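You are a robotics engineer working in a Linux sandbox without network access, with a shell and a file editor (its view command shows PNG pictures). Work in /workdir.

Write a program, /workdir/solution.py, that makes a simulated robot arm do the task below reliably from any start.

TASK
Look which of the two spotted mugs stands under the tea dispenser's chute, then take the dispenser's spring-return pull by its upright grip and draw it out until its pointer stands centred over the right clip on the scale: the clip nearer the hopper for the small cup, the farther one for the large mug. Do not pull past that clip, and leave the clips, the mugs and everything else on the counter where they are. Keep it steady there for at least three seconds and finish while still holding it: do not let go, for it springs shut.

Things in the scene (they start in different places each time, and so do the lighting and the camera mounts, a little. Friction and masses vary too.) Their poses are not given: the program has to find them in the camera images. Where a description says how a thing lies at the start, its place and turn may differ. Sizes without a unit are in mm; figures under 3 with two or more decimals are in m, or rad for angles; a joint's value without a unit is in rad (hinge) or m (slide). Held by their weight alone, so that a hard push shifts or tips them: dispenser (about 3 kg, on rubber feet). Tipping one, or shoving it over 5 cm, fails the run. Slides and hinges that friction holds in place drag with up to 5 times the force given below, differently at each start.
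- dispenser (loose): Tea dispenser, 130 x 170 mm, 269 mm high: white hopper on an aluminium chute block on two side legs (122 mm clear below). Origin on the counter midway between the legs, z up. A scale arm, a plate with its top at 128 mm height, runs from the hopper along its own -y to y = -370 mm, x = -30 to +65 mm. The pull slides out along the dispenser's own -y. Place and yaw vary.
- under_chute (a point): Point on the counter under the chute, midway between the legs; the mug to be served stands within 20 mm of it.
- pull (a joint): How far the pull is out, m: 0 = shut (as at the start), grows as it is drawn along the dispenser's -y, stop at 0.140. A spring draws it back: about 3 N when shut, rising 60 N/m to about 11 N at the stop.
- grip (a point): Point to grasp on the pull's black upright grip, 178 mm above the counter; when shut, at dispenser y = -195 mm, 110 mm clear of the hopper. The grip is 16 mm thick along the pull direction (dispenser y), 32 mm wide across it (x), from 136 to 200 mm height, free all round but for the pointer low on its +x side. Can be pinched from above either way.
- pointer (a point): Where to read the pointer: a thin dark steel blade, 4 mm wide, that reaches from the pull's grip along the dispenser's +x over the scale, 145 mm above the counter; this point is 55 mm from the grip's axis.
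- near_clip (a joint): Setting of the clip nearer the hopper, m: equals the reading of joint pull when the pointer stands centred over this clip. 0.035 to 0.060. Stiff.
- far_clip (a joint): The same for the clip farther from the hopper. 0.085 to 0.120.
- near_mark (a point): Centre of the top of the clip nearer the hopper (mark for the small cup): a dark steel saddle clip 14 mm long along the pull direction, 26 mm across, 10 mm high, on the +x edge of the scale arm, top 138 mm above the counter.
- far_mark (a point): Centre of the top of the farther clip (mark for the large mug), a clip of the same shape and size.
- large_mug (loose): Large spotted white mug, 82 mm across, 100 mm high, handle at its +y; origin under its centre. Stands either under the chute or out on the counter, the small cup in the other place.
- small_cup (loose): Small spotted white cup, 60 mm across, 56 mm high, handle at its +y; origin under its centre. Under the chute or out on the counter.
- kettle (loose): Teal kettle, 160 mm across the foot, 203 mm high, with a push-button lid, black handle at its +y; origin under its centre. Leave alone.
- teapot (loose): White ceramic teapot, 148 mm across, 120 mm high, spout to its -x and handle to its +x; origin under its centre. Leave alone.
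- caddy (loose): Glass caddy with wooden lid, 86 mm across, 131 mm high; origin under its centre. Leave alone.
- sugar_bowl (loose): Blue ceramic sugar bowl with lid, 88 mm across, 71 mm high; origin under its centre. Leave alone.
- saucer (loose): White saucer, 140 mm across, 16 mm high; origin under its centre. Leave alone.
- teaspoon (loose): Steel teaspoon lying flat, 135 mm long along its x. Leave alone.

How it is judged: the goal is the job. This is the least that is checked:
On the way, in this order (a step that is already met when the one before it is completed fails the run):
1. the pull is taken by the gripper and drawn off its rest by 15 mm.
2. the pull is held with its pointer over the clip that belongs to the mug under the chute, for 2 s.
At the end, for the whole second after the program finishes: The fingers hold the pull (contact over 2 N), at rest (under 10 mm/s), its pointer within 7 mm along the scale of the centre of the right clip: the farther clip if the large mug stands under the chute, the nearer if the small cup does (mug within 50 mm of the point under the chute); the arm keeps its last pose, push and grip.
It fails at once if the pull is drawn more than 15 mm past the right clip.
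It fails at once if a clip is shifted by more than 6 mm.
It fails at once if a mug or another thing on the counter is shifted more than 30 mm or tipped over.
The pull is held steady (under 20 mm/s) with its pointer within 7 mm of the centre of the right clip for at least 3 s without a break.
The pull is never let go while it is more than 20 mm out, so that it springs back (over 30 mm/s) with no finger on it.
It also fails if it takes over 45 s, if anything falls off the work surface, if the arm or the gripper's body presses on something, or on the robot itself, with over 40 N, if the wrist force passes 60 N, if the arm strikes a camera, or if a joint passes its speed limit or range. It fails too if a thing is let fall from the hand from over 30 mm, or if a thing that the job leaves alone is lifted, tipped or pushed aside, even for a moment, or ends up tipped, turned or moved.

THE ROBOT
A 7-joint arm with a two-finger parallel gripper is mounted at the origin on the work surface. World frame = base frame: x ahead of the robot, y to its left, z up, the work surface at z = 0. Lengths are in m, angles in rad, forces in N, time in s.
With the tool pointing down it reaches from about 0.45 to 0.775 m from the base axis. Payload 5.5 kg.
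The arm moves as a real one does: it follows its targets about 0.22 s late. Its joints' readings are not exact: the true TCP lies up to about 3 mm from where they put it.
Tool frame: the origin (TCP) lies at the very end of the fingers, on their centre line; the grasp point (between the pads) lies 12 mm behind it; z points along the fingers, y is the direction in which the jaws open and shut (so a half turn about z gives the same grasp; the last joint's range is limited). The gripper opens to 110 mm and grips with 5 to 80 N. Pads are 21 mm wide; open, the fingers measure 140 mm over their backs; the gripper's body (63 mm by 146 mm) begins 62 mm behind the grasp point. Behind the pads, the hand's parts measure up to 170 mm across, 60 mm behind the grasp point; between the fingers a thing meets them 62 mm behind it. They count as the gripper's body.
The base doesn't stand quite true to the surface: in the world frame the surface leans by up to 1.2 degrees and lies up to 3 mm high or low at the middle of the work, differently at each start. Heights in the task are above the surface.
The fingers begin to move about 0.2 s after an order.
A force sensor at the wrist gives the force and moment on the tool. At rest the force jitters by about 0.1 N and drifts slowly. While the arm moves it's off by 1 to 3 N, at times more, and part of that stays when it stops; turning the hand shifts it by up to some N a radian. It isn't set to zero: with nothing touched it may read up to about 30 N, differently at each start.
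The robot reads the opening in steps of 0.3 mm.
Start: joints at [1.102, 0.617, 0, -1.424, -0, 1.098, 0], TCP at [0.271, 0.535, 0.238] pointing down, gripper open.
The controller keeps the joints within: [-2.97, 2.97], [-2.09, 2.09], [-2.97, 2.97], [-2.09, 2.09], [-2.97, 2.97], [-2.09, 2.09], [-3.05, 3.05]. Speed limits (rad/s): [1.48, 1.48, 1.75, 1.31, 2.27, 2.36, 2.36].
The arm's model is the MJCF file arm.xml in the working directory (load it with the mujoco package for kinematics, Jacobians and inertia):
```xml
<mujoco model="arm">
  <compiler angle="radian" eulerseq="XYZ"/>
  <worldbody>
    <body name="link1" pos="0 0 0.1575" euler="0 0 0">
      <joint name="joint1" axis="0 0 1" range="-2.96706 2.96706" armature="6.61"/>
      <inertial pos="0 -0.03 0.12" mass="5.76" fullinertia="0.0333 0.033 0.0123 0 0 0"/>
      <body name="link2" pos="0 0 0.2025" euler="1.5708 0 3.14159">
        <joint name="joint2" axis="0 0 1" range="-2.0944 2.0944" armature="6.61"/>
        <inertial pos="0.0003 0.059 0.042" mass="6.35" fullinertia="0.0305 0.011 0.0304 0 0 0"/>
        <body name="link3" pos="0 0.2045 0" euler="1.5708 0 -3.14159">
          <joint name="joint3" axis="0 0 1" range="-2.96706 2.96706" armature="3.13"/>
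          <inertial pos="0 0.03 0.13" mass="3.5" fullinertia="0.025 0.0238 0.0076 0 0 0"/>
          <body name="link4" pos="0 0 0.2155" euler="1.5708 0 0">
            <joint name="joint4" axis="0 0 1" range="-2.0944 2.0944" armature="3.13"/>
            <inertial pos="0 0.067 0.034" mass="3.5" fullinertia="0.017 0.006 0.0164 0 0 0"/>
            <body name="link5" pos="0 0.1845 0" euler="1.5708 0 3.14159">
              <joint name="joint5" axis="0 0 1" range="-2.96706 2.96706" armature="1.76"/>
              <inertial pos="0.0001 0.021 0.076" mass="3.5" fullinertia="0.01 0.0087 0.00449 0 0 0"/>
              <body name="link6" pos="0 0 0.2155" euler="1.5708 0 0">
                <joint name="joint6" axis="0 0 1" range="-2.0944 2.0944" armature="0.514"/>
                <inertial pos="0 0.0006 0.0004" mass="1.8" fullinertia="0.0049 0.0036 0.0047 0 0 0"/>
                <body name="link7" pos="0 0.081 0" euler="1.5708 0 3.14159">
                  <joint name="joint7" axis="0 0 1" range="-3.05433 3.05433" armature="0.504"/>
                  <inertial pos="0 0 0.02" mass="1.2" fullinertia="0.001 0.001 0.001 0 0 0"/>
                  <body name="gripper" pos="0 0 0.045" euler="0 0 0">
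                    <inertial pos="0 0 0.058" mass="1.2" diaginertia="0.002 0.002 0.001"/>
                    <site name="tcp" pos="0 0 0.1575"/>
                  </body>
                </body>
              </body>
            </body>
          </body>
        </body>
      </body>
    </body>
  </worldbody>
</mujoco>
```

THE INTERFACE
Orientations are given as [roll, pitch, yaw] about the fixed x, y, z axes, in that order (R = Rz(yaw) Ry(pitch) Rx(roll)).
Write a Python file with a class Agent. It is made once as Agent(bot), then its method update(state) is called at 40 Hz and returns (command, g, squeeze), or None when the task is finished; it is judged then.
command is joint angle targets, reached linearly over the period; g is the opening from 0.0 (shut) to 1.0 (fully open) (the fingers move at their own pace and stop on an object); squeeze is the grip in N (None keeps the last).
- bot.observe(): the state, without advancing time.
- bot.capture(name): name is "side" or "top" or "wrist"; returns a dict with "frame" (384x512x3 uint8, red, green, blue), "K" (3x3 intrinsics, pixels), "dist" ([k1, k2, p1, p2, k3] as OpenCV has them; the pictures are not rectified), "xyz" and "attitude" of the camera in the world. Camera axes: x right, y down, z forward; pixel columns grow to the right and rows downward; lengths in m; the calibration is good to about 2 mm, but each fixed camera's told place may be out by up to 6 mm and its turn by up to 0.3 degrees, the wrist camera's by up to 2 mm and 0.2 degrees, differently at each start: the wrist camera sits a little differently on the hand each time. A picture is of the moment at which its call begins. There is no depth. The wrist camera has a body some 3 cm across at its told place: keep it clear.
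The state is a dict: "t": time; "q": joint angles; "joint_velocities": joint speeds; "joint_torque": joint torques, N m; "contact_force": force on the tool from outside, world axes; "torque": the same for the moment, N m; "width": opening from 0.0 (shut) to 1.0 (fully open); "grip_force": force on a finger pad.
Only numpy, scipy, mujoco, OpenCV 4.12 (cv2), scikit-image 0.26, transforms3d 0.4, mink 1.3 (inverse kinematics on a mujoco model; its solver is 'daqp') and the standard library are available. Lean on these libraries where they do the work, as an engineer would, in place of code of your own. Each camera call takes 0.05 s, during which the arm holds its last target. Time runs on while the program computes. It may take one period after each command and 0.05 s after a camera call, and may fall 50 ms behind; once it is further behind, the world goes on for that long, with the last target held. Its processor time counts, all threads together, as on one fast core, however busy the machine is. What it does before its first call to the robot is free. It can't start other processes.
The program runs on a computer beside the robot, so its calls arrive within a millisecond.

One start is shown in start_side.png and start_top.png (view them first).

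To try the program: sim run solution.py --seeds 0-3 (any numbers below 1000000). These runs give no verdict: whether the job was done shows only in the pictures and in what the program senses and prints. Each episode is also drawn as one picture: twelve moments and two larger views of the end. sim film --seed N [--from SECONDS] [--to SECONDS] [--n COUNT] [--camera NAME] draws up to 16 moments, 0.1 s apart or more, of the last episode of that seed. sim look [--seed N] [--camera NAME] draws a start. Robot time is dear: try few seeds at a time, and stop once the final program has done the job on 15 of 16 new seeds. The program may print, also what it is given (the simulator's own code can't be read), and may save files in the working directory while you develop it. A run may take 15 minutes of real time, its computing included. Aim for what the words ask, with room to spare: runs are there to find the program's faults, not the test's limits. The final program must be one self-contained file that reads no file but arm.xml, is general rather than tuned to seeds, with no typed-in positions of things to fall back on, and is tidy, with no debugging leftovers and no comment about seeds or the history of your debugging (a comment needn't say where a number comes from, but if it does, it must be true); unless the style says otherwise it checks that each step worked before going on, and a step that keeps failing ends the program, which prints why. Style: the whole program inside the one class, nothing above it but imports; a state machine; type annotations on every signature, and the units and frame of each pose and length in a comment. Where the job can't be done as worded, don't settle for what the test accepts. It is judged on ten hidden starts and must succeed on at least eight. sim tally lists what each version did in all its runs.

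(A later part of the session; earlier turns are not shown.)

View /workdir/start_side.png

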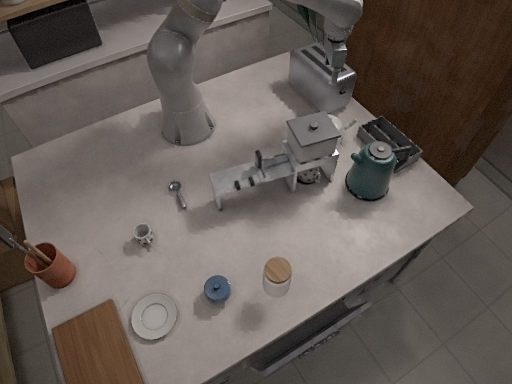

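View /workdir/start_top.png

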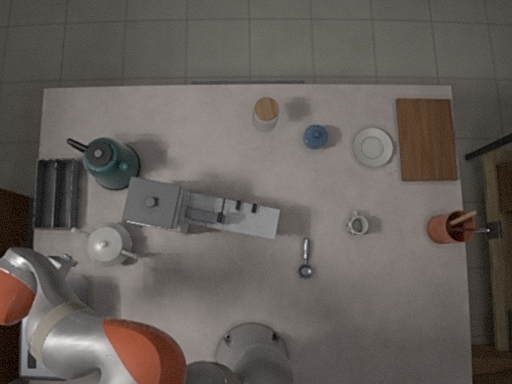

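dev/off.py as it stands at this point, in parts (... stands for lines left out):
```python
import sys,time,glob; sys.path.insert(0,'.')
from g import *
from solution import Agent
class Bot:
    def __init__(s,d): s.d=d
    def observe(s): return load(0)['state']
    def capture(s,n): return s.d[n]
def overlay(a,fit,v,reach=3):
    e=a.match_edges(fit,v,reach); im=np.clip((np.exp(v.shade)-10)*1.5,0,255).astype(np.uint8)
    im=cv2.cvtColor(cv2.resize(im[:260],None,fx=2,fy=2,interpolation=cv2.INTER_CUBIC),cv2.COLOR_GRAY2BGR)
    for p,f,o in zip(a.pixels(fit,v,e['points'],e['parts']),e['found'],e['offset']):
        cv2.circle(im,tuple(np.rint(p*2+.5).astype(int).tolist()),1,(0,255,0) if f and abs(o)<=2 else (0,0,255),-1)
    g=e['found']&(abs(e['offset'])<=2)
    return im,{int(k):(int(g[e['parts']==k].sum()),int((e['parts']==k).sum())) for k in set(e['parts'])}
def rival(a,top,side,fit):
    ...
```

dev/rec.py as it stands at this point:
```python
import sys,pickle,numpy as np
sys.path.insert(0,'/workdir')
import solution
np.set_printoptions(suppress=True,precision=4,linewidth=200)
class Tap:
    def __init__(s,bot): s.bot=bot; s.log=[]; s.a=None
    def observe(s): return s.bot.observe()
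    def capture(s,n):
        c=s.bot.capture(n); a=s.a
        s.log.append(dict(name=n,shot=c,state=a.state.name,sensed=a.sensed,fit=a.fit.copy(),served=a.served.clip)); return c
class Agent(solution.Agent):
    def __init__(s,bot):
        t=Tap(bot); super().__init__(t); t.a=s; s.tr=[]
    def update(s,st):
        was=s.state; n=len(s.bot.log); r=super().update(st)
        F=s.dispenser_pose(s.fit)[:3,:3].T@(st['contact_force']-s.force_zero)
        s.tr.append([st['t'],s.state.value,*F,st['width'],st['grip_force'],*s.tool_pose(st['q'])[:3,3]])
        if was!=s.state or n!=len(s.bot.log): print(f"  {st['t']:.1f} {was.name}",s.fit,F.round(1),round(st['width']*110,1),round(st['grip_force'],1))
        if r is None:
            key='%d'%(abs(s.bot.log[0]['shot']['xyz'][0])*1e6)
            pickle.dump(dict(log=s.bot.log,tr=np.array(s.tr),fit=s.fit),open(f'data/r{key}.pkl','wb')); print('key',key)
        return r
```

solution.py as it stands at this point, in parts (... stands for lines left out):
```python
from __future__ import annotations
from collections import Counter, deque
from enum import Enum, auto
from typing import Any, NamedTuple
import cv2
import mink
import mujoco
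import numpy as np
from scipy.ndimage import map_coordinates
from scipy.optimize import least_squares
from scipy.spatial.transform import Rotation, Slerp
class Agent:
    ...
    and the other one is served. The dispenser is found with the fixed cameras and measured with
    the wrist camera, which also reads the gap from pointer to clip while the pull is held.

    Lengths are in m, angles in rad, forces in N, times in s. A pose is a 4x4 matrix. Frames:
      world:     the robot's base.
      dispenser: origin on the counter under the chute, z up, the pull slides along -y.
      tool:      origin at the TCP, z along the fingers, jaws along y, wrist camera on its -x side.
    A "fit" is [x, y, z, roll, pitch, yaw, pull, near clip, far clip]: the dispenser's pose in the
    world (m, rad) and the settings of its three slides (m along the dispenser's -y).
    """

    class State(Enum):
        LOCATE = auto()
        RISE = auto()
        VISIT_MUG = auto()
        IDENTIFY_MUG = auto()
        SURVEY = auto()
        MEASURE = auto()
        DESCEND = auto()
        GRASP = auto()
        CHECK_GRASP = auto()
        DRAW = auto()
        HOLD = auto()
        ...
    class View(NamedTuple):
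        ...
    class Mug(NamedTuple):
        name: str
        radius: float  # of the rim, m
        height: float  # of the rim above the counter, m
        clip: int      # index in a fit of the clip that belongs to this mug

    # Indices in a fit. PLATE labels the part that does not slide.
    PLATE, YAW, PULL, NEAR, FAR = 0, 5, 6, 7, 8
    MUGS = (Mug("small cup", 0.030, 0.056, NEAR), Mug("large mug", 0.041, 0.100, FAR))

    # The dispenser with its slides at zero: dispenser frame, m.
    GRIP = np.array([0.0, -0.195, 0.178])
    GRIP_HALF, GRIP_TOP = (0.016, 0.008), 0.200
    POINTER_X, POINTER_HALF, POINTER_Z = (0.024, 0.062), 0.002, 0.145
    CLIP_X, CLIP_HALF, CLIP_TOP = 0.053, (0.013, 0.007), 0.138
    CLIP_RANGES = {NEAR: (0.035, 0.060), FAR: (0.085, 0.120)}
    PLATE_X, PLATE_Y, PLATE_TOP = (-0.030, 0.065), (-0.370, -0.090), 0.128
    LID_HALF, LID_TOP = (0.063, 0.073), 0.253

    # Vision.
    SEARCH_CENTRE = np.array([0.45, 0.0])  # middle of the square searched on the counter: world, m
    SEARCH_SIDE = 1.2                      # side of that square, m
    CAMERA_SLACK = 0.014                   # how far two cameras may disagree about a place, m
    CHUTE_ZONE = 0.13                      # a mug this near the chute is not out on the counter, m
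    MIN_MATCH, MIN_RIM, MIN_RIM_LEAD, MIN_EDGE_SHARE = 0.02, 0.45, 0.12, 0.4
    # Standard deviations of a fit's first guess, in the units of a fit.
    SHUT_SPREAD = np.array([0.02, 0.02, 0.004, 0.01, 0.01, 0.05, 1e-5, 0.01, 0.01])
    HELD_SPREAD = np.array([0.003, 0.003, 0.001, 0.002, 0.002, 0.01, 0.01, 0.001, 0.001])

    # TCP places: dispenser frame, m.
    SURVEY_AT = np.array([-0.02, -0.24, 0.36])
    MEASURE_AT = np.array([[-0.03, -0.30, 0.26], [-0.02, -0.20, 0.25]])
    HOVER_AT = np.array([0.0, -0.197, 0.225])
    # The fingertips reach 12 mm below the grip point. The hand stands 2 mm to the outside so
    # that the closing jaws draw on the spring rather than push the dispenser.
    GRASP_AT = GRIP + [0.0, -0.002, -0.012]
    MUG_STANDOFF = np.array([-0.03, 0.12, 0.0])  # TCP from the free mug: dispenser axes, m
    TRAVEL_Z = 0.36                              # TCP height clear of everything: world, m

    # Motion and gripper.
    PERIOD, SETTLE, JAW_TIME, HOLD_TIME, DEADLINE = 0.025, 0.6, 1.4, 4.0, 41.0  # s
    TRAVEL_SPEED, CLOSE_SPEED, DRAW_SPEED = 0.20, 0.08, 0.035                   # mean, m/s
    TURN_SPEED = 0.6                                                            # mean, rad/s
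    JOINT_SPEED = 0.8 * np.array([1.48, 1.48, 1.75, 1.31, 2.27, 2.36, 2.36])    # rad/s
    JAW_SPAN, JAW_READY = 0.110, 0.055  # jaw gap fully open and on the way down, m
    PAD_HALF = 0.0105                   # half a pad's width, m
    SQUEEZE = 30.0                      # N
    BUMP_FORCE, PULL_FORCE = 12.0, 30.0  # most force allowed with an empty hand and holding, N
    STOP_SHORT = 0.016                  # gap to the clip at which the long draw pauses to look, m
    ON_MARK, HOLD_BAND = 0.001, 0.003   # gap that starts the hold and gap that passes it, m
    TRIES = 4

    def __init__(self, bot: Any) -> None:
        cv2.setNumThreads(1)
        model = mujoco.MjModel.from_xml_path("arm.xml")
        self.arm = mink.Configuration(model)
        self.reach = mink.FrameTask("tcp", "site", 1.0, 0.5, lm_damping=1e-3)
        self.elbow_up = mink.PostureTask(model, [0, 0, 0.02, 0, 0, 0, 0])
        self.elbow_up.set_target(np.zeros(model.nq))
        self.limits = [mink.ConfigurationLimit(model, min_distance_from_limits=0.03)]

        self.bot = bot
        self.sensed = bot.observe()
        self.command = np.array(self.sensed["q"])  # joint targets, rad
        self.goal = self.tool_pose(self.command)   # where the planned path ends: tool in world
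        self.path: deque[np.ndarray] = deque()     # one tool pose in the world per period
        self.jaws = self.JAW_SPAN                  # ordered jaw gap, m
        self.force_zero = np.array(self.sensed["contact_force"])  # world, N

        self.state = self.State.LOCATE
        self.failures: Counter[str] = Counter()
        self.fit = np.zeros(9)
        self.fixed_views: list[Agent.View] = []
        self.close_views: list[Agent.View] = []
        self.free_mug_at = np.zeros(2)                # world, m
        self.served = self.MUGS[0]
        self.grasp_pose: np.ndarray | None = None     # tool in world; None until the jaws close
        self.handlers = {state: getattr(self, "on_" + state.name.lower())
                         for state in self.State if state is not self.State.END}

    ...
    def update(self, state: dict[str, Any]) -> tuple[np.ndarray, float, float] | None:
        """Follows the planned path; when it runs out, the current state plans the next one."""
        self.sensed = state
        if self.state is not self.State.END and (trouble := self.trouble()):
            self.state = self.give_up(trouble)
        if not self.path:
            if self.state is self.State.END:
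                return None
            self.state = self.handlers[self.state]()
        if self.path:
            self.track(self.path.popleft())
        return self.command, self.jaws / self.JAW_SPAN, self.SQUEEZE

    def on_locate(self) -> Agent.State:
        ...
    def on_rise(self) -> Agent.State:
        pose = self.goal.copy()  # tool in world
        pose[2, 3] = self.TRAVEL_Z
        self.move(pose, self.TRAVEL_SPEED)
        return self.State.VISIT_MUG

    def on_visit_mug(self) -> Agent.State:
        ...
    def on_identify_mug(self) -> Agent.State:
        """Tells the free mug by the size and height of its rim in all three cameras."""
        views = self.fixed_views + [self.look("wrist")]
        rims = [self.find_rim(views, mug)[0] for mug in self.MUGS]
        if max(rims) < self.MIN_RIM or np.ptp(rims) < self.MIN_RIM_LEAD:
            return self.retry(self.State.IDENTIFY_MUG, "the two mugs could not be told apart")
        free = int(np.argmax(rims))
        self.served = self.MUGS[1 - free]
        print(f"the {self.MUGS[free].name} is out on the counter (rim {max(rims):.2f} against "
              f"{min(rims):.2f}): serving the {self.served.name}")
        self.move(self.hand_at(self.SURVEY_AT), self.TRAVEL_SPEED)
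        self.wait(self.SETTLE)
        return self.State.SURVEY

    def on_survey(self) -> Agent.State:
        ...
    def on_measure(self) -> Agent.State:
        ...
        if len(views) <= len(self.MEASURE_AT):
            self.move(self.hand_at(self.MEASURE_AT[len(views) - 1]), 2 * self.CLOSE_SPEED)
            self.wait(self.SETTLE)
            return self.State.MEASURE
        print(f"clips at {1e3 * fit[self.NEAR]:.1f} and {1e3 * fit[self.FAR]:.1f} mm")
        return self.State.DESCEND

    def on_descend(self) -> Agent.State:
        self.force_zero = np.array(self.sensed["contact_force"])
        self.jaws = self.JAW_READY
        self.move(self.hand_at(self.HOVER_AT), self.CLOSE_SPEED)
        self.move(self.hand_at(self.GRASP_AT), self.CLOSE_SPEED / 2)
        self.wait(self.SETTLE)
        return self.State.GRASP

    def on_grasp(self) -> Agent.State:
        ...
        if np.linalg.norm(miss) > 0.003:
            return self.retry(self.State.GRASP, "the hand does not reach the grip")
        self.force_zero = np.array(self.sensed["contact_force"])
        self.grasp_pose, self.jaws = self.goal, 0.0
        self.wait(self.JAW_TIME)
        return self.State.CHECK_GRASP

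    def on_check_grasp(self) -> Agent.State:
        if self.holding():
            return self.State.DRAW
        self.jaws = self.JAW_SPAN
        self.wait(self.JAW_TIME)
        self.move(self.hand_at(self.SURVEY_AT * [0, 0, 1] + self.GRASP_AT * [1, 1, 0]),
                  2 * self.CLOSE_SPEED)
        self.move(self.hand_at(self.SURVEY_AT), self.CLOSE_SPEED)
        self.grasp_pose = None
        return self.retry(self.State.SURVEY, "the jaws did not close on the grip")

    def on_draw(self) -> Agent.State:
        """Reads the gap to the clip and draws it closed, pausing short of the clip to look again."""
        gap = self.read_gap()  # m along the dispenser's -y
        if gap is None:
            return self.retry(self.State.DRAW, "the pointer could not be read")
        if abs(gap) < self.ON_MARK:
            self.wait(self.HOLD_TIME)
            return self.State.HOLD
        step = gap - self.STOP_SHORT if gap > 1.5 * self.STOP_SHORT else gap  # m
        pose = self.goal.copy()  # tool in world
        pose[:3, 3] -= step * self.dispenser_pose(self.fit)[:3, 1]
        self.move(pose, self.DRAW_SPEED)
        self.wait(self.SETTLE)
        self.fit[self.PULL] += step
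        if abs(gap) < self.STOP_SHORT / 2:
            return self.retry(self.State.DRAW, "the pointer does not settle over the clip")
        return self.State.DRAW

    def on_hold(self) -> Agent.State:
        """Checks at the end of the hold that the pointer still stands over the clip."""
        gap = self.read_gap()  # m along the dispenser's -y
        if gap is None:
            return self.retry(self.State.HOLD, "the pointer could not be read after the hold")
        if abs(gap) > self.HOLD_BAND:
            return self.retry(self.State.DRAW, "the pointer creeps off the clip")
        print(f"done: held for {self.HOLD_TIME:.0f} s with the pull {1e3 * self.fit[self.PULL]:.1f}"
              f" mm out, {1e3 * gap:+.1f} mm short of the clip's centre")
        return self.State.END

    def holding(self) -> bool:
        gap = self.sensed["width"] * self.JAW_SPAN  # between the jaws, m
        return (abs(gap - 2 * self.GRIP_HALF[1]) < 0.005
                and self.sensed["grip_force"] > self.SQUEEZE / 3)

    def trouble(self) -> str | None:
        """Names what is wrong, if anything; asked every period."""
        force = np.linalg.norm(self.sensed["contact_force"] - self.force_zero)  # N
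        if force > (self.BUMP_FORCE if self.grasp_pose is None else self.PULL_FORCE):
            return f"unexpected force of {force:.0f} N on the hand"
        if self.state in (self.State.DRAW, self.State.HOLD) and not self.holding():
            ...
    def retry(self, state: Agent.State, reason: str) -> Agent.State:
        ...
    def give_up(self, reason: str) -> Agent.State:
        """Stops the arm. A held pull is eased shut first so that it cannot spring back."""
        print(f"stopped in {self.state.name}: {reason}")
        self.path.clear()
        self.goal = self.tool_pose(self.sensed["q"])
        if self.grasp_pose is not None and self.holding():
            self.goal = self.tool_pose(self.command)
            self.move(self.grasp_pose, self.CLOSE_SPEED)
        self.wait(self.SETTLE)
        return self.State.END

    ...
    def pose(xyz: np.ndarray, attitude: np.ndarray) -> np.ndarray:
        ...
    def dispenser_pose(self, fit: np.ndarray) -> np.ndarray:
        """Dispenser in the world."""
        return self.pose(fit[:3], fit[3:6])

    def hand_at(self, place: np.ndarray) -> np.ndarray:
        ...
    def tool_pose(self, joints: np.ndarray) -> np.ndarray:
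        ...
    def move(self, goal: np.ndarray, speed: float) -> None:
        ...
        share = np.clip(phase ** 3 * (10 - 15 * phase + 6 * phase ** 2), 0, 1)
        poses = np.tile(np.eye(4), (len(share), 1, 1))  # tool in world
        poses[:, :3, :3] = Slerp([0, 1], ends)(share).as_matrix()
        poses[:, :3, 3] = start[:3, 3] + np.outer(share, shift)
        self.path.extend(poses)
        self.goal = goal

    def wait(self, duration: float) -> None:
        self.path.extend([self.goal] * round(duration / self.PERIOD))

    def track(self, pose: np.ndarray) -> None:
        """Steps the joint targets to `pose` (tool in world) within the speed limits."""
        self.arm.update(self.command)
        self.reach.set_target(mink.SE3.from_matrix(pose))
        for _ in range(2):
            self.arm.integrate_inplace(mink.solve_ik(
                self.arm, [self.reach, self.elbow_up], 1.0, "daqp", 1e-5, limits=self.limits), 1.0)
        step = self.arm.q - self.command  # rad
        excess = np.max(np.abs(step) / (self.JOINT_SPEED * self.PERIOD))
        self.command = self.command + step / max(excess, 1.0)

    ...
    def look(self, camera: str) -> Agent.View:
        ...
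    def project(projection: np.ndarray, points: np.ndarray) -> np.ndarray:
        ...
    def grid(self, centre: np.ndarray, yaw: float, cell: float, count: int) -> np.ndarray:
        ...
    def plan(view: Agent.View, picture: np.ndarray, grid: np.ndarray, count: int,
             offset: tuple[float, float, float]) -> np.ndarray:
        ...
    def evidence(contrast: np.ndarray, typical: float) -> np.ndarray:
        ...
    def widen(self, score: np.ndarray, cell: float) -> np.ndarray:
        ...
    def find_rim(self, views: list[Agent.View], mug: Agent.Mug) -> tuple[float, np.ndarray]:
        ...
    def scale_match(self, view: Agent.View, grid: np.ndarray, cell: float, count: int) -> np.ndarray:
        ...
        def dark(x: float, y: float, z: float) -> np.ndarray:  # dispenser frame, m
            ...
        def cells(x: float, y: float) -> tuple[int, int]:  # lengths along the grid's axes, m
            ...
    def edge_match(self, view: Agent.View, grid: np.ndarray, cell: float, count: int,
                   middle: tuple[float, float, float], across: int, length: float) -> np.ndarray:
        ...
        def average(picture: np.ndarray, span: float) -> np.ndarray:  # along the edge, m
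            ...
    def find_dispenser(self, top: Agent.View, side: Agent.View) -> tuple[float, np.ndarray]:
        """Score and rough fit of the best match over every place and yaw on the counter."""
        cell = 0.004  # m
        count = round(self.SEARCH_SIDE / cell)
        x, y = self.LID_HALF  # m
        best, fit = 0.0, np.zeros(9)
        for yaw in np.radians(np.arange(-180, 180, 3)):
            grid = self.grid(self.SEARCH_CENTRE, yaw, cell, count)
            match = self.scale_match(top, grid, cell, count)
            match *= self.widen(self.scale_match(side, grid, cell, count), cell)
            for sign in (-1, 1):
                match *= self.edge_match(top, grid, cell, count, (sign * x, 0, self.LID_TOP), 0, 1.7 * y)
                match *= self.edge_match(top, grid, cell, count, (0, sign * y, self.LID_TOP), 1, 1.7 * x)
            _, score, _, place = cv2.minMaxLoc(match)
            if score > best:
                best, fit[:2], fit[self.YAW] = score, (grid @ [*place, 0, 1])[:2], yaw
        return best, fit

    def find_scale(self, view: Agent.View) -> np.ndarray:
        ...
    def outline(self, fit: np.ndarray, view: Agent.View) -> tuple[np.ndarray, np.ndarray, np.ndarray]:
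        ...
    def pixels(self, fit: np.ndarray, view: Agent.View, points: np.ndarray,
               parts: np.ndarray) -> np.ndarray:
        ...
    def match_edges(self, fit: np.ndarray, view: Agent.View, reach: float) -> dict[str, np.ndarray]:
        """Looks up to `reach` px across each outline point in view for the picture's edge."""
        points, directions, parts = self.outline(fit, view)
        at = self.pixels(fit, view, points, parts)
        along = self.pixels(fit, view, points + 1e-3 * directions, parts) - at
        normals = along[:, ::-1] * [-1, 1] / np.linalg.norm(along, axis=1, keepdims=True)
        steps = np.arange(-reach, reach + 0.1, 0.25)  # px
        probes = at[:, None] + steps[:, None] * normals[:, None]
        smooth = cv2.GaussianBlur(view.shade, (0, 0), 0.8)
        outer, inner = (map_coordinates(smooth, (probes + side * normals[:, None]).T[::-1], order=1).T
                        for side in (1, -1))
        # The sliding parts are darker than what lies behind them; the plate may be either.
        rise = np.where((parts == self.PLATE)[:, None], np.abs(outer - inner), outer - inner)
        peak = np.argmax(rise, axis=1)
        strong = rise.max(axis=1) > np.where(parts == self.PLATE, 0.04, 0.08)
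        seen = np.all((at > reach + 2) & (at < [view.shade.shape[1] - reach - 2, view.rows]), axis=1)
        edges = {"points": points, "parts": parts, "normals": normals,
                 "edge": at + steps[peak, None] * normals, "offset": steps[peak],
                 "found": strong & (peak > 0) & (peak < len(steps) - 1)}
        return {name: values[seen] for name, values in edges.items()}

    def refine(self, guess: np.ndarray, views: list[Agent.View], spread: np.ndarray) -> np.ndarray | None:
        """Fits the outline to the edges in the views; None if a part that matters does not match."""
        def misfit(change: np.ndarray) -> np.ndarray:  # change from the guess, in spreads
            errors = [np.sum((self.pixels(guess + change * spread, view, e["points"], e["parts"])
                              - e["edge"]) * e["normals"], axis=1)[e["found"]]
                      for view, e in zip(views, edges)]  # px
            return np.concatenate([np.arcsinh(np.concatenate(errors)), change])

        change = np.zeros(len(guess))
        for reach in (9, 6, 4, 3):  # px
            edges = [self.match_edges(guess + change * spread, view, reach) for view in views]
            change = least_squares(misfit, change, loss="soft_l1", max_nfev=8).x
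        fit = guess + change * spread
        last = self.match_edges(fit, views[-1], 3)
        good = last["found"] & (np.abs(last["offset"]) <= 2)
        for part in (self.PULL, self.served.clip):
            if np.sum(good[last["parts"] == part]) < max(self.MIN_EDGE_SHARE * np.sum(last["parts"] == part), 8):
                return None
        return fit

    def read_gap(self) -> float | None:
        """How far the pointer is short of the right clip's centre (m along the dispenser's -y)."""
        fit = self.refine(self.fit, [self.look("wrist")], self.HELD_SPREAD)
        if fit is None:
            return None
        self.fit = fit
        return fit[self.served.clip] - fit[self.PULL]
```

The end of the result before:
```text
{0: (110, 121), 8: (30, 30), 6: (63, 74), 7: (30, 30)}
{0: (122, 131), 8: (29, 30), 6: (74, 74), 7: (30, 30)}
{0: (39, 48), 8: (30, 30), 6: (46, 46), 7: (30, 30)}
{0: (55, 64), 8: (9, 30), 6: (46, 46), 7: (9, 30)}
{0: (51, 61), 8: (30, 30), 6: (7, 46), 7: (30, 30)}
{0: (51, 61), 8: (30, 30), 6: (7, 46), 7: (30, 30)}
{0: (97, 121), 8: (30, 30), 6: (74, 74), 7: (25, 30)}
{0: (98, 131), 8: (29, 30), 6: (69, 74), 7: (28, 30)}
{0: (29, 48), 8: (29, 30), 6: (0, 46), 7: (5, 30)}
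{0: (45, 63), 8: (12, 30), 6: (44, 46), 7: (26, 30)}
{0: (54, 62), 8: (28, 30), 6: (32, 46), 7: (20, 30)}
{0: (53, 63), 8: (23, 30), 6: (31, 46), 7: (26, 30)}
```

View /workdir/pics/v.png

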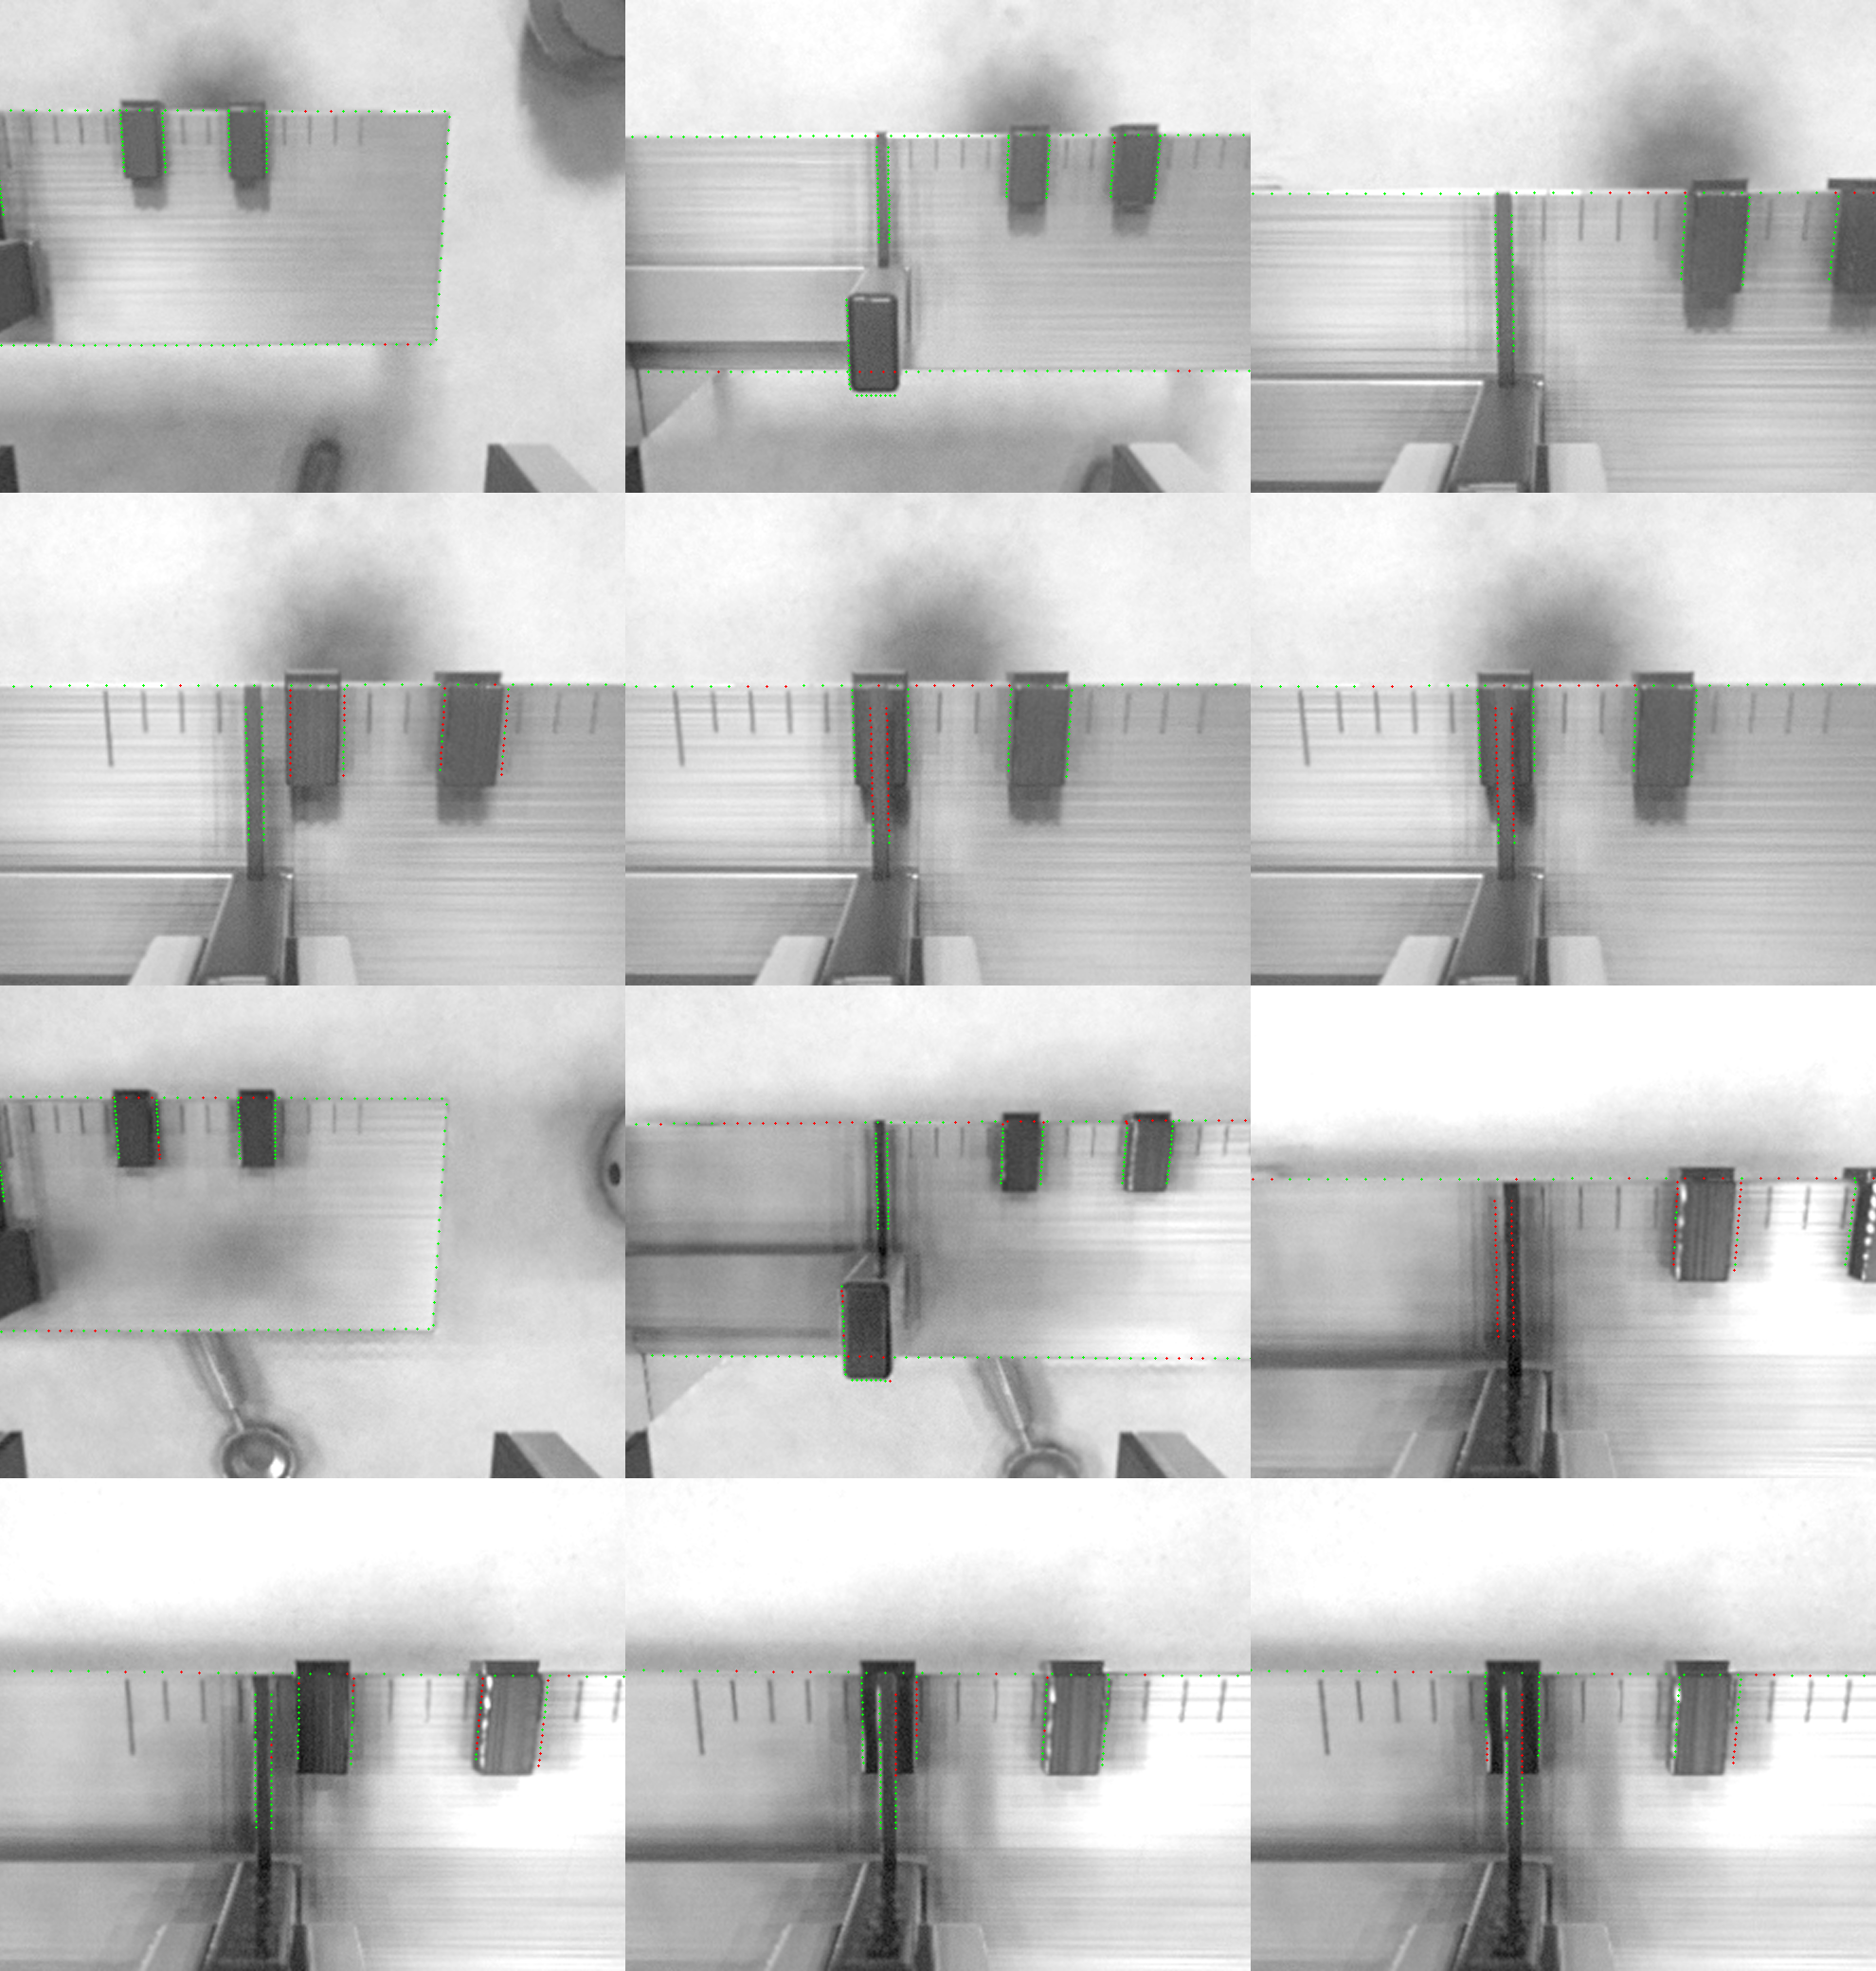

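```bash
cd /workdir; cat > dev/edit2.py <<'E'
s=open('solution.py').read()
def rep(a,b):
    global s
    assert s.count(a)==1,(s.count(a),a); s=s.replace(a,b)
def between(a,b,new):
    global s
    i=s.index(a); j=s.index(b,i) if b else len(s); s=s[:i]+new+s[j:]
rep('''    A "fit" is [x, y, z, roll, pitch, yaw, pull, near clip, far clip]: the dispenser's pose in the
    world (m, rad) and the settings of its three slides (m along the dispenser's -y).''',
'''    A "fit" is [x, y, z, yaw, pull, near clip, far clip]: the dispenser's place (m) and yaw (rad)
    in the world and the settings of its three slides (m along the dispenser's -y).''')
rep("0, 5, 6, 7, 8","0, 3, 4, 5, 6")
s=s.replace("np.zeros(9)","np.zeros(self.FAR + 1)")
between("    # Standard deviations","\n    # TCP places",'''    # Standard deviations of a fit's first guess, in the units of a fit; zero fixes a value.
    SHUT_SPREAD = np.array([0.02, 0.02, 0.004, 0.05, 0.0, 0.01, 0.01])
    POINTER_SPREAD = np.array([0.0, 0.0, 0.0, 0.0, 0.005, 0.0, 0.0])
    HELD_SPREAD = np.array([0.003, 0.003, 0.0, 0.002, 0.005, 0.0005, 0.0005])
''')
rep("0.20, 0.08, 0.035 ","0.20, 0.08, 0.018 ")
rep("    BUMP_FORCE, PULL_FORCE = 12.0, 30.0","    YIELD_RATE, YIELD_MAX = 1.5e-4, 0.008  # sideways give of the holding hand: m/s per N, m\n    BUMP_FORCE, PULL_FORCE = 15.0, 30.0")
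rep("self.pose(fit[:3], fit[3:6])","self.pose(fit[:3], np.array([0.0, 0.0, fit[self.YAW]]))")
rep('''        self.path: deque''','''        self.target = self.goal                    # present point of that path: tool in world
        self.give = np.zeros(3)                    # sideways give added to it: dispenser axes, m
        self.path: deque''')
rep('''        self.handlers =''','''        self.grip_in_hand = np.zeros(3)               # the grip point as seen held: tool frame, m
        self.handlers =''')
rep('''            self.track(self.path.popleft())
''','''            self.target = self.path.popleft()
            self.track(self.target if self.grasp_pose is None else self.yielded(self.target))
''')
rep('''        pose = self.goal.copy()  # tool in world
        pose[2, 3] = self.TRAVEL_Z
        self.move(pose, self.TRAVEL_SPEED)
        return self.State.VISIT_MUG
''','''        self.lift()
        return self.State.VISIT_MUG
''')
rep("        SURVEY = auto()","        APPROACH = auto()\n        SURVEY = auto()")
between("        self.move(self.hand_at(self.SURVEY_AT), self.TRAVEL_SPEED)","    def on_descend",'''        return self.State.APPROACH

    def on_approach(self) -> Agent.State:
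        """Goes over the scale; each further try looks from elsewhere, in case of glare."""
        self.move(self.hand_at(self.SURVEY_AT + self.surveys * self.SURVEY_STEP), self.TRAVEL_SPEED)
        self.wait(self.SETTLE)
        self.surveys += 1
        return self.State.SURVEY

    def on_survey(self) -> Agent.State:
        """Confirms the dispenser from a safe height before the hand goes below the hopper's top."""
        self.close_views = [self.look("wrist")]
        fit, matched = self.refine(self.find_scale(self.close_views[0]), self.close_views,
                                   self.SHUT_SPREAD)
        if not {self.PULL, self.NEAR, self.FAR} <= matched:
            return self.retry(self.State.APPROACH, "the wrist camera does not see the scale")
        self.fit = fit
        return self.next_close_view()

    def on_measure(self) -> Agent.State:
        """Adds a close view and fits the dispenser to all the wrist pictures."""
        self.close_views.append(self.look("wrist"))
        if len(self.close_views) <= len(self.MEASURE_AT):
            return self.next_close_view()
        fit, matched = self.refine(self.fit, self.close_views, self.SHUT_SPREAD)
        low, high = self.CLIP_RANGES[self.served.clip]  # m
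        plausible = low - self.HOLD_BAND < fit[self.served.clip] < high + self.HOLD_BAND
        if not ({self.PULL, self.served.clip} <= matched and plausible):
            self.lift()
            return self.retry(self.State.APPROACH, "the scale could not be measured")
        self.fit = fit
        print(f"clips at {1e3 * fit[self.NEAR]:.1f} and {1e3 * fit[self.FAR]:.1f} mm")
        return self.State.DESCEND

    def next_close_view(self) -> Agent.State:
        self.move(self.hand_at(self.MEASURE_AT[len(self.close_views) - 1]), 2 * self.CLOSE_SPEED)
        self.wait(self.SETTLE)
        return self.State.MEASURE

''')
rep("    MEASURE_AT =","    SURVEY_STEP = np.array([0.0, -0.025, 0.0])\n    MEASURE_AT =")
rep("        self.fit = np.zeros(self.FAR + 1)\n","        self.surveys = 0\n        self.fit = np.zeros(self.FAR + 1)\n")
between("    def on_check_grasp","    def holding",'''    def on_check_grasp(self) -> Agent.State:
        """Checks the jaws and reads where the pointer stands against the hand. It keeps that place
        from now on, which matters because it cannot be made out once it is over a dark clip."""
        if not self.holding():
            self.jaws, self.grasp_pose, self.give = self.JAW_SPAN, None, np.zeros(3)
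            self.wait(self.JAW_TIME)
            self.lift()
            return self.retry(self.State.APPROACH, "the jaws did not close on the grip")
        guess = self.fit.copy()
        guess[self.PULL] = self.GRIP[1] - self.GRASP_AT[1]
        fit, matched = self.refine(guess, [self.look("wrist")], self.POINTER_SPREAD)
        if self.PULL not in matched:
            return self.retry(self.State.CHECK_GRASP, "the pointer could not be read")
        grip = self.dispenser_pose(fit) @ [*(self.GRIP - [0, fit[self.PULL], 0]), 1]  # world, m
        self.grip_in_hand = np.linalg.solve(self.tool_pose(self.sensed["q"]), grip)[:3]
        return self.State.DRAW

    def on_draw(self) -> Agent.State:
        """Reads the gap to the clip and draws it closed, pausing short of the clip to look again."""
        gap = self.read_gap()  # m along the dispenser's -y
        if gap is None:
            return self.retry(self.State.DRAW, "the clips could not be read")
        if abs(gap) < self.ON_MARK:
            self.wait(self.HOLD_TIME)
            return self.State.HOLD
        step = gap - self.STOP_SHORT if gap > 1.5 * self.STOP_SHORT else gap  # m
        pose = self.goal.copy()  # tool in world
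        pose[:3, 3] -= step * self.dispenser_pose(self.fit)[:3, 1]
        self.move(pose, self.DRAW_SPEED)
        self.wait(self.SETTLE)
        if abs(gap) < self.STOP_SHORT / 2:
            return self.retry(self.State.DRAW, "the pointer is not yet centred over the clip")
        return self.State.DRAW

    def on_hold(self) -> Agent.State:
        """Checks at the end of the hold that the pointer still stands over the clip."""
        gap = self.read_gap()  # m along the dispenser's -y
        if gap is None:
            return self.retry(self.State.HOLD, "the clips could not be read after the hold")
        if abs(gap) > self.HOLD_BAND:
            return self.retry(self.State.DRAW, "the pointer creeps off the clip")
        print(f"done: held for {self.HOLD_TIME:.0f} s with the pull {1e3 * self.drawn(self.fit):.1f}"
              f" mm out and the pointer {1e3 * abs(gap):.1f} mm from the clip's centre")
        return self.State.END

''')
rep('''        self.goal = self.tool_pose(self.sensed["q"])
        if self.grasp_pose is not None and self.holding():
            self.goal = self.tool_pose(self.command)
            self.move(self.grasp_pose, self.CLOSE_SPEED)
''','''        if self.grasp_pose is None:
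            self.goal = self.tool_pose(self.sensed["q"])
        else:
            self.goal = self.target
            self.move(self.grasp_pose, self.CLOSE_SPEED / 2)
''')
rep("1.4, 4.0, 41.0","1.4, 4.0, 40.0")
rep('''    def wait(self''','''    def lift(self) -> None:
        pose = self.goal.copy()  # tool in world
        pose[2, 3] = self.TRAVEL_Z
        self.move(pose, 2 * self.CLOSE_SPEED)

    def wait(self''')
rep('''    def track(self''','''    def yielded(self, pose: np.ndarray) -> np.ndarray:
        """`pose` (tool in world) moved so as to ease any force across the pull. The stiff arm would
        otherwise lift or turn the dispenser, whose slide leans with the counter."""
        axes = self.dispenser_pose(self.fit)[:3, :3]
        across = axes.T @ (self.sensed["contact_force"] - self.force_zero) * [1, 0, 1]  # N
        self.give = np.clip(self.give + self.YIELD_RATE * self.PERIOD * across,
                            -self.YIELD_MAX, self.YIELD_MAX)
        moved = pose.copy()
        moved[:3, 3] += axes @ self.give
        return moved

    def track(self''')
between("    def refine",None,'''    def refine(self, guess: np.ndarray, views: list[Agent.View],
               spread: np.ndarray) -> tuple[np.ndarray, set[int]]:
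        """The fit that lays the outline on the edges in the views, and the parts that match."""
        def misfit(change: np.ndarray) -> np.ndarray:  # change from the guess, in spreads
            errors = [np.sum((self.pixels(guess + change * spread, view, e["points"], e["parts"])
                              - e["edge"]) * e["normals"], axis=1)[e["found"]]
                      for view, e in zip(views, edges)]  # px
            return np.concatenate([np.arcsinh(np.concatenate(errors)), change])

        change = np.zeros(len(guess))
        for reach in (9, 6, 4, 3):  # px
            edges = [self.match_edges(guess + change * spread, view, reach) for view in views]
            change = least_squares(misfit, change, loss="soft_l1", max_nfev=8).x
        parts = np.concatenate([e["parts"] for e in edges])
        found = np.concatenate([e["found"] for e in edges])
        matched = {int(part) for part in parts
                   if found[parts == part].sum() >= max(self.MIN_EDGE_SHARE * np.sum(parts == part), 8)}
        return guess + change * spread, matched

    def drawn(self, fit: np.ndarray) -> float:
        """How far the hand holds the pull out of the dispenser of this fit, m."""
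        grip = self.tool_pose(self.sensed["q"]) @ [*self.grip_in_hand, 1]  # world, m
        return self.GRIP[1] - np.linalg.solve(self.dispenser_pose(fit), grip)[1]

    def read_gap(self) -> float | None:
        """How far the held pointer is short of the right clip's centre (m along the dispenser's -y).
        Should glare hide that clip, the other one, a measured distance away, places it."""
        guess = self.fit.copy()
        guess[self.PULL] = self.drawn(guess)
        fit, matched = self.refine(guess, [self.look("wrist")], self.HELD_SPREAD)
        if not matched & {self.NEAR, self.FAR}:
            return None
        return fit[self.served.clip] - self.drawn(fit)
''')
rep(''', "offset": steps[peak],''',''',''')
open('solution.py','w').write(s)
E
python dev/edit2.py
sed -i 's/fit\[5\]/fit[3]/g; s/\[\[0,1,5\]\]/[[0,1,3]]/' dev/off.py
python - <<'E'
s=open('/workdir/dev/off.py').read()
s=s.replace("e['offset']","np.zeros(len(e['found']))")
open('/workdir/dev/off.py','w').write(s)
s=open('/workdir/dev/rec.py').read()
s=s.replace("    def update(s,st):","""    def refine(s,g,views,spread):
        f,m=super().refine(g,views,spread); E=[s.match_edges(f,v,3) for v in views]
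        p=np.concatenate([e['parts'] for e in E]);k=np.concatenate([e['found'] for e in E])
        s.bot.log[-1]['out']=f
        print('     fit',f,{int(x):round(float(k[p==x].mean()),2) for x in sorted(set(p))}, 'gap %.1f'%(1e3*(f[s.served.clip]-s.drawn(f))) if s.state.name in('DRAW','HOLD') else ''); return f,m
    def update(s,st):""").replace("""if was!=s.state or n!=len(s.bot.log): print(f"  {st['t']:.1f} {was.name}",s.fit,""","""if was.name in('DRAW','HOLD','CHECK_GRASP') and n!=len(s.bot.log): print(f"  {st['t']:.1f} {was.name}",s.give*1e3,""")
s=s.replace("print('key',key)","print('key',key,'maxF',np.abs(np.array([t[2:5] for t in s.tr if t[1]>=s.State.CHECK_GRASP.value] or [[0]])).max(0).round(1))")
open('/workdir/dev/rec.py','w').write(s)
E
sim run dev/rec.py --seeds 1-2; sim run dev/rec.py --seeds 9-11
```

```text
seed 1: ran (26.29 s, 1.62 s of it while the program computed)
  peaks (forces smoothed over 0.04 s; joint_speed as a share of its limit): {'wrist_N': 6.61, 'joint_speed': 0.69}
  printed:
    dispenser near [0.519 0.235] m, yaw 0.21 rad (match 0.54)
    the large mug is out on the counter (rim 0.64 against 0.39): serving the small cup
         fit [ 0.5202  0.2244 -0.0033  0.23    0.      0.0547  0.0957] {0: 0.95, 4: 0.82, 5: 1.0, 6: 1.0} 
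         fit [ 0.5203  0.2248 -0.0021  0.2303  0.      0.0547  0.0956] {0: 0.95, 4: 0.86, 5: 1.0, 6: 1.0} 
    clips at 54.7 and 95.6 mm
         fit [ 0.5203  0.2248 -0.0021  0.2303 -0.      0.0547  0.0956] {0: 0.85, 4: 1.0, 5: 0.93, 6: 1.0} 
      16.5 CHECK_GRASP [-0.0082  0.      0.0146] [-0.   2.5 -0. ] 15.8 30.0
         fit [ 0.5205  0.2248 -0.0021  0.2321 -0.0001  0.0546  0.0957] {0: 1.0, 4: 1.0, 5: 0.97, 6: 1.0} gap 54.7
      16.5 DRAW [-0.0086  0.      0.0147] [-0.1  2.5  0. ] 15.8 30.0
         fit [ 0.5203  0.2247 -0.0021  0.2313  0.0385  0.0544  0.0955] {0: 0.97, 4: 1.0, 5: 1.0, 6: 0.97} gap 16.1
      19.3 DRAW [-0.2928  0.     -0.037 ] [-0.3  5.  -0.3] 15.8 30.0
         fit [ 0.52    0.2247 -0.0021  0.232   0.0544  0.0545  0.0957] {0: 1.0, 4: 0.15, 5: 1.0, 6: 1.0} gap 0.1
      20.9 DRAW [-0.4239  0.     -0.0594] [-0.4  6.   0. ] 15.8 30.0
         fit [ 0.5201  0.2248 -0.0021  0.2317  0.0544  0.0546  0.0957] {0: 0.98, 4: 0.15, 5: 1.0, 6: 1.0} gap 0.1
    done: held for 4 s with the pull 54.4 mm out and the pointer 0.1 mm from the clip's centre
      24.9 HOLD [-0.4315  0.     -0.0658] [0.  6.1 0. ] 15.8 30.0
    key 321480 maxF [1.5 6.5 0.9]
seed 2: ran (24.92 s, 1.62 s of it while the program computed)
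  peaks (forces smoothed over 0.04 s; joint_speed as a share of its limit): {'wrist_N': 6.83, 'joint_speed': 0.63}
  printed:
    dispenser near [0.537 0.161] m, yaw -0.21 rad (match 0.51)
    the large mug is out on the counter (rim 0.77 against 0.46): serving the small cup
         fit [ 0.5253  0.1588 -0.0079 -0.1975  0.      0.052   0.1001] {0: 0.9, 4: 0.95, 5: 1.0, 6: 0.87} 
         fit [ 0.526   0.1591 -0.0061 -0.1984  0.      0.0519  0.1004] {0: 0.9, 4: 0.86, 5: 0.81, 6: 0.88} 
    clips at 51.9 and 100.4 mm
         fit [ 0.526   0.1591 -0.0061 -0.1984  0.0013  0.0519  0.1004] {0: 0.98, 4: 1.0, 5: 0.93, 6: 1.0} 
      15.4 CHECK_GRASP [-0.0162  0.     -0.0233] [-0.1  2.8 -0. ] 15.8 29.9
         fit [ 0.5283  0.1589 -0.0061 -0.2085  0.0013  0.0516  0.1007] {0: 1.0, 4: 1.0, 5: 0.93, 6: 1.0} gap 49.9
      15.5 DRAW [-0.0163  0.     -0.0234] [-0.   2.8 -0. ] 15.8 29.9
         fit [ 0.5284  0.1592 -0.0061 -0.2096  0.0353  0.0514  0.1003] {0: 0.95, 4: 1.0, 5: 1.0, 6: 1.0} gap 15.7
      18.0 DRAW [-0.2463  0.     -0.4894] [-0.8  5.4  0. ] 15.8 29.9
         fit [ 0.5285  0.1595 -0.0061 -0.2097  0.0518  0.0511  0.1002] {0: 0.97, 4: 0.72, 5: 0.87, 6: 1.0} gap -0.6
      19.5 DRAW [-0.3826  0.     -0.7055] [-1.   6.6  0.3] 15.8 30.0
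         fit [ 0.5285  0.1595 -0.0061 -0.2097  0.0518  0.0513  0.1002] {0: 0.97, 4: 0.72, 5: 0.93, 6: 1.0} gap -0.4
    done: held for 4 s with the pull 50.8 mm out and the pointer 0.4 mm from the clip's centre
      23.5 HOLD [-0.4771  0.     -0.7308] [-0.   6.5  0. ] 15.8 30.0
    key 303824 maxF [1.7 6.7 3.6]
seed 1 drawn, picture: /workdir/pics/film_18_1.png
seed 2 drawn, picture: /workdir/pics/film_18_2.png
2 run
seed 9: ran (29.57 s, 1.59 s of it while the program computed)
  peaks (forces smoothed over 0.04 s; joint_speed as a share of its limit): {'wrist_N': 10.48, 'joint_speed': 0.7}
  printed:
    dispenser near [0.611 0.194] m, yaw 0.10 rad (match 0.43)
    the small cup is out on the counter (rim 0.76 against 0.22): serving the large mug
         fit [ 0.5973  0.1876 -0.0025  0.1404  0.      0.0559  0.1214] {0: 0.77, 4: 1.0, 5: 0.97, 6: 0.93} 
         fit [ 0.5967  0.188  -0.0024  0.1415  0.      0.0562  0.1199] {0: 0.84, 4: 0.97, 5: 0.83, 6: 0.87} 
    clips at 56.2 and 119.9 mm
         fit [ 0.5967  0.188  -0.0024  0.1415  0.0023  0.0562  0.1199] {0: 0.9, 4: 1.0, 5: 0.9, 6: 1.0} 
      16.3 CHECK_GRASP [-0.0265  0.      0.0334] [ 0.  3. -0.] 15.8 30.0
         fit [ 0.5966  0.1883 -0.0024  0.1407  0.0026  0.0559  0.1202] {0: 0.82, 4: 1.0, 5: 0.97, 6: 1.0} gap 117.6
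      16.3 DRAW [-0.0265  0.      0.0334] [-0.   2.9 -0. ] 15.8 30.0
         fit [ 0.5958  0.1883 -0.0024  0.1425  0.1037  0.0562  0.1196] {0: 0.98, 4: 1.0, 5: 0.5, 6: 1.0} gap 15.8
      22.6 DRAW [-0.5389  0.      0.6517] [-0.1 10.2 -0.1] 15.8 30.0
         fit [ 0.5956  0.1884 -0.0024  0.1427  0.1196  0.0562  0.1196] {0: 1.0, 4: 0.41, 5: 0.67, 6: 1.0} gap 0.0
      24.1 DRAW [-0.6123  0.      0.7747] [-0.1 10.6 -0.1] 15.8 30.0
         fit [ 0.5957  0.1883 -0.0024  0.1427  0.1196  0.0561  0.1196] {0: 1.0, 4: 0.39, 5: 0.8, 6: 1.0} gap 0.0
    done: held for 4 s with the pull 119.0 mm out and the pointer 0.0 mm from the clip's centre
      28.2 HOLD [-0.6182  0.      0.7617] [ 0.  10.7  0.1] 15.8 30.0
    key 327383 maxF [ 1.6 11.   1.8]
seed 10: ran (24.97 s, 1.64 s of it while the program computed)
  peaks (forces smoothed over 0.04 s; joint_speed as a share of its limit): {'wrist_N': 6.56, 'joint_speed': 0.62}
  printed:
    dispenser near [0.587 0.143] m, yaw -0.21 rad (match 0.18)
    the large mug is out on the counter (rim 0.73 against 0.40): serving the small cup
         fit [ 0.5786  0.1441 -0.0086 -0.1744  0.      0.0529  0.1139] {0: 0.89, 4: 1.0, 5: 1.0, 6: 1.0} 
         fit [ 0.5774  0.1455 -0.0036 -0.1682  0.      0.0544  0.1145] {0: 0.87, 4: 0.77, 5: 0.99, 6: 1.0} 
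    clips at 54.4 and 114.5 mm
         fit [ 0.5774  0.1455 -0.0036 -0.1682  0.0001  0.0544  0.1145] {0: 0.98, 4: 1.0, 5: 1.0, 6: 0.93} 
      15.2 CHECK_GRASP [-0.0035  0.     -0.0064] [-0.   2.6 -0. ] 15.8 30.0
         fit [ 0.5778  0.1453 -0.0036 -0.169  -0.0001  0.0542  0.1147] {0: 0.92, 4: 1.0, 5: 1.0, 6: 0.97} gap 54.3
      15.2 DRAW [-0.0038  0.     -0.0063] [-0.1  2.6  0. ] 15.8 30.0
         fit [ 0.5772  0.1446 -0.0036 -0.1678  0.0374  0.0531  0.1139] {0: 0.92, 4: 1.0, 5: 1.0, 6: 1.0} gap 15.9
      18.0 DRAW [-0.3146  0.     -0.1811] [-0.7  5.2 -0.1] 15.8 30.0
         fit [ 0.5773  0.1452 -0.0036 -0.1681  0.054   0.0538  0.1142] {0: 0.87, 4: 0.72, 5: 1.0, 6: 1.0} gap 0.2
      19.5 DRAW [-0.4863  0.     -0.2409] [-0.6  6.3 -0.1] 15.8 30.0
         fit [ 0.5774  0.1453 -0.0036 -0.1689  0.0541  0.0538  0.1143] {0: 0.9, 4: 0.72, 5: 1.0, 6: 1.0} gap -0.0
    done: held for 4 s with the pull 54.0 mm out and the pointer 0.0 mm from the clip's centre
      23.6 HOLD [-0.5507  0.     -0.2612] [ 0.   6.3 -0. ] 15.8 30.0
    key 354131 maxF [1.9 6.4 1.3]
seed 11: ran (26.87 s, 1.67 s of it while the program computed)
  peaks (forces smoothed over 0.04 s; joint_speed as a share of its limit): {'wrist_N': 8.77, 'joint_speed': 0.61}
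  printed:
    dispenser near [0.487 0.213] m, yaw -0.21 rad (match 0.14)
    the small cup is out on the counter (rim 0.87 against 0.30): serving the large mug
         fit [ 0.499   0.2114 -0.0059 -0.231   0.      0.0437  0.0924] {0: 0.99, 4: 0.97, 5: 1.0, 6: 0.93} 
         fit [ 0.4995  0.2121 -0.0048 -0.2324  0.      0.0434  0.0907] {0: 0.92, 4: 0.81, 5: 0.96, 6: 0.72} 
    clips at 43.4 and 90.7 mm
         fit [ 0.4995  0.2121 -0.0048 -0.2324  0.0022  0.0434  0.0907] {0: 0.96, 4: 1.0, 5: 0.5, 6: 1.0} 
      15.2 CHECK_GRASP [0.0032 0.     0.0159] [0. 3. 0.] 15.8 30.0
         fit [ 0.4988  0.2121 -0.0048 -0.2305  0.0021  0.0439  0.0902] {0: 0.96, 4: 1.0, 5: 0.6, 6: 1.0} gap 88.2
      15.3 DRAW [0.0032 0.     0.0162] [0.  3.1 0.1] 15.8 30.0
         fit [ 0.4984  0.2132 -0.0048 -0.2329  0.075   0.043   0.09  ] {0: 1.0, 4: 1.0, 5: 0.97, 6: 1.0} gap 15.1
      20.0 DRAW [-0.4511  0.      0.3471] [-0.1  8.  -0.1] 15.8 30.0
         fit [ 0.4984  0.2133 -0.0048 -0.2334  0.0904  0.043   0.0899] {0: 1.0, 4: 0.72, 5: 0.97, 6: 1.0} gap -0.1
      21.4 DRAW [-0.5733  0.      0.4193] [-0.2  8.9 -0.6] 15.8 30.0
         fit [ 0.4984  0.2133 -0.0048 -0.2333  0.0904  0.0431  0.0899] {0: 1.0, 4: 0.72, 5: 0.93, 6: 1.0} gap -0.1
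    done: held for 4 s with the pull 89.2 mm out and the pointer 0.1 mm from the clip's centre
      25.5 HOLD [-0.6251  0.      0.4051] [-0.   8.9 -0. ] 15.8 30.0
    key 293162 maxF [1.8 9.1 1.8]
seed 9 drawn, picture: /workdir/pics/film_21_9.png
seed 10 drawn, picture: /workdir/pics/film_21_10.png
seed 11 drawn, picture: /workdir/pics/film_21_11.png
3 run
```

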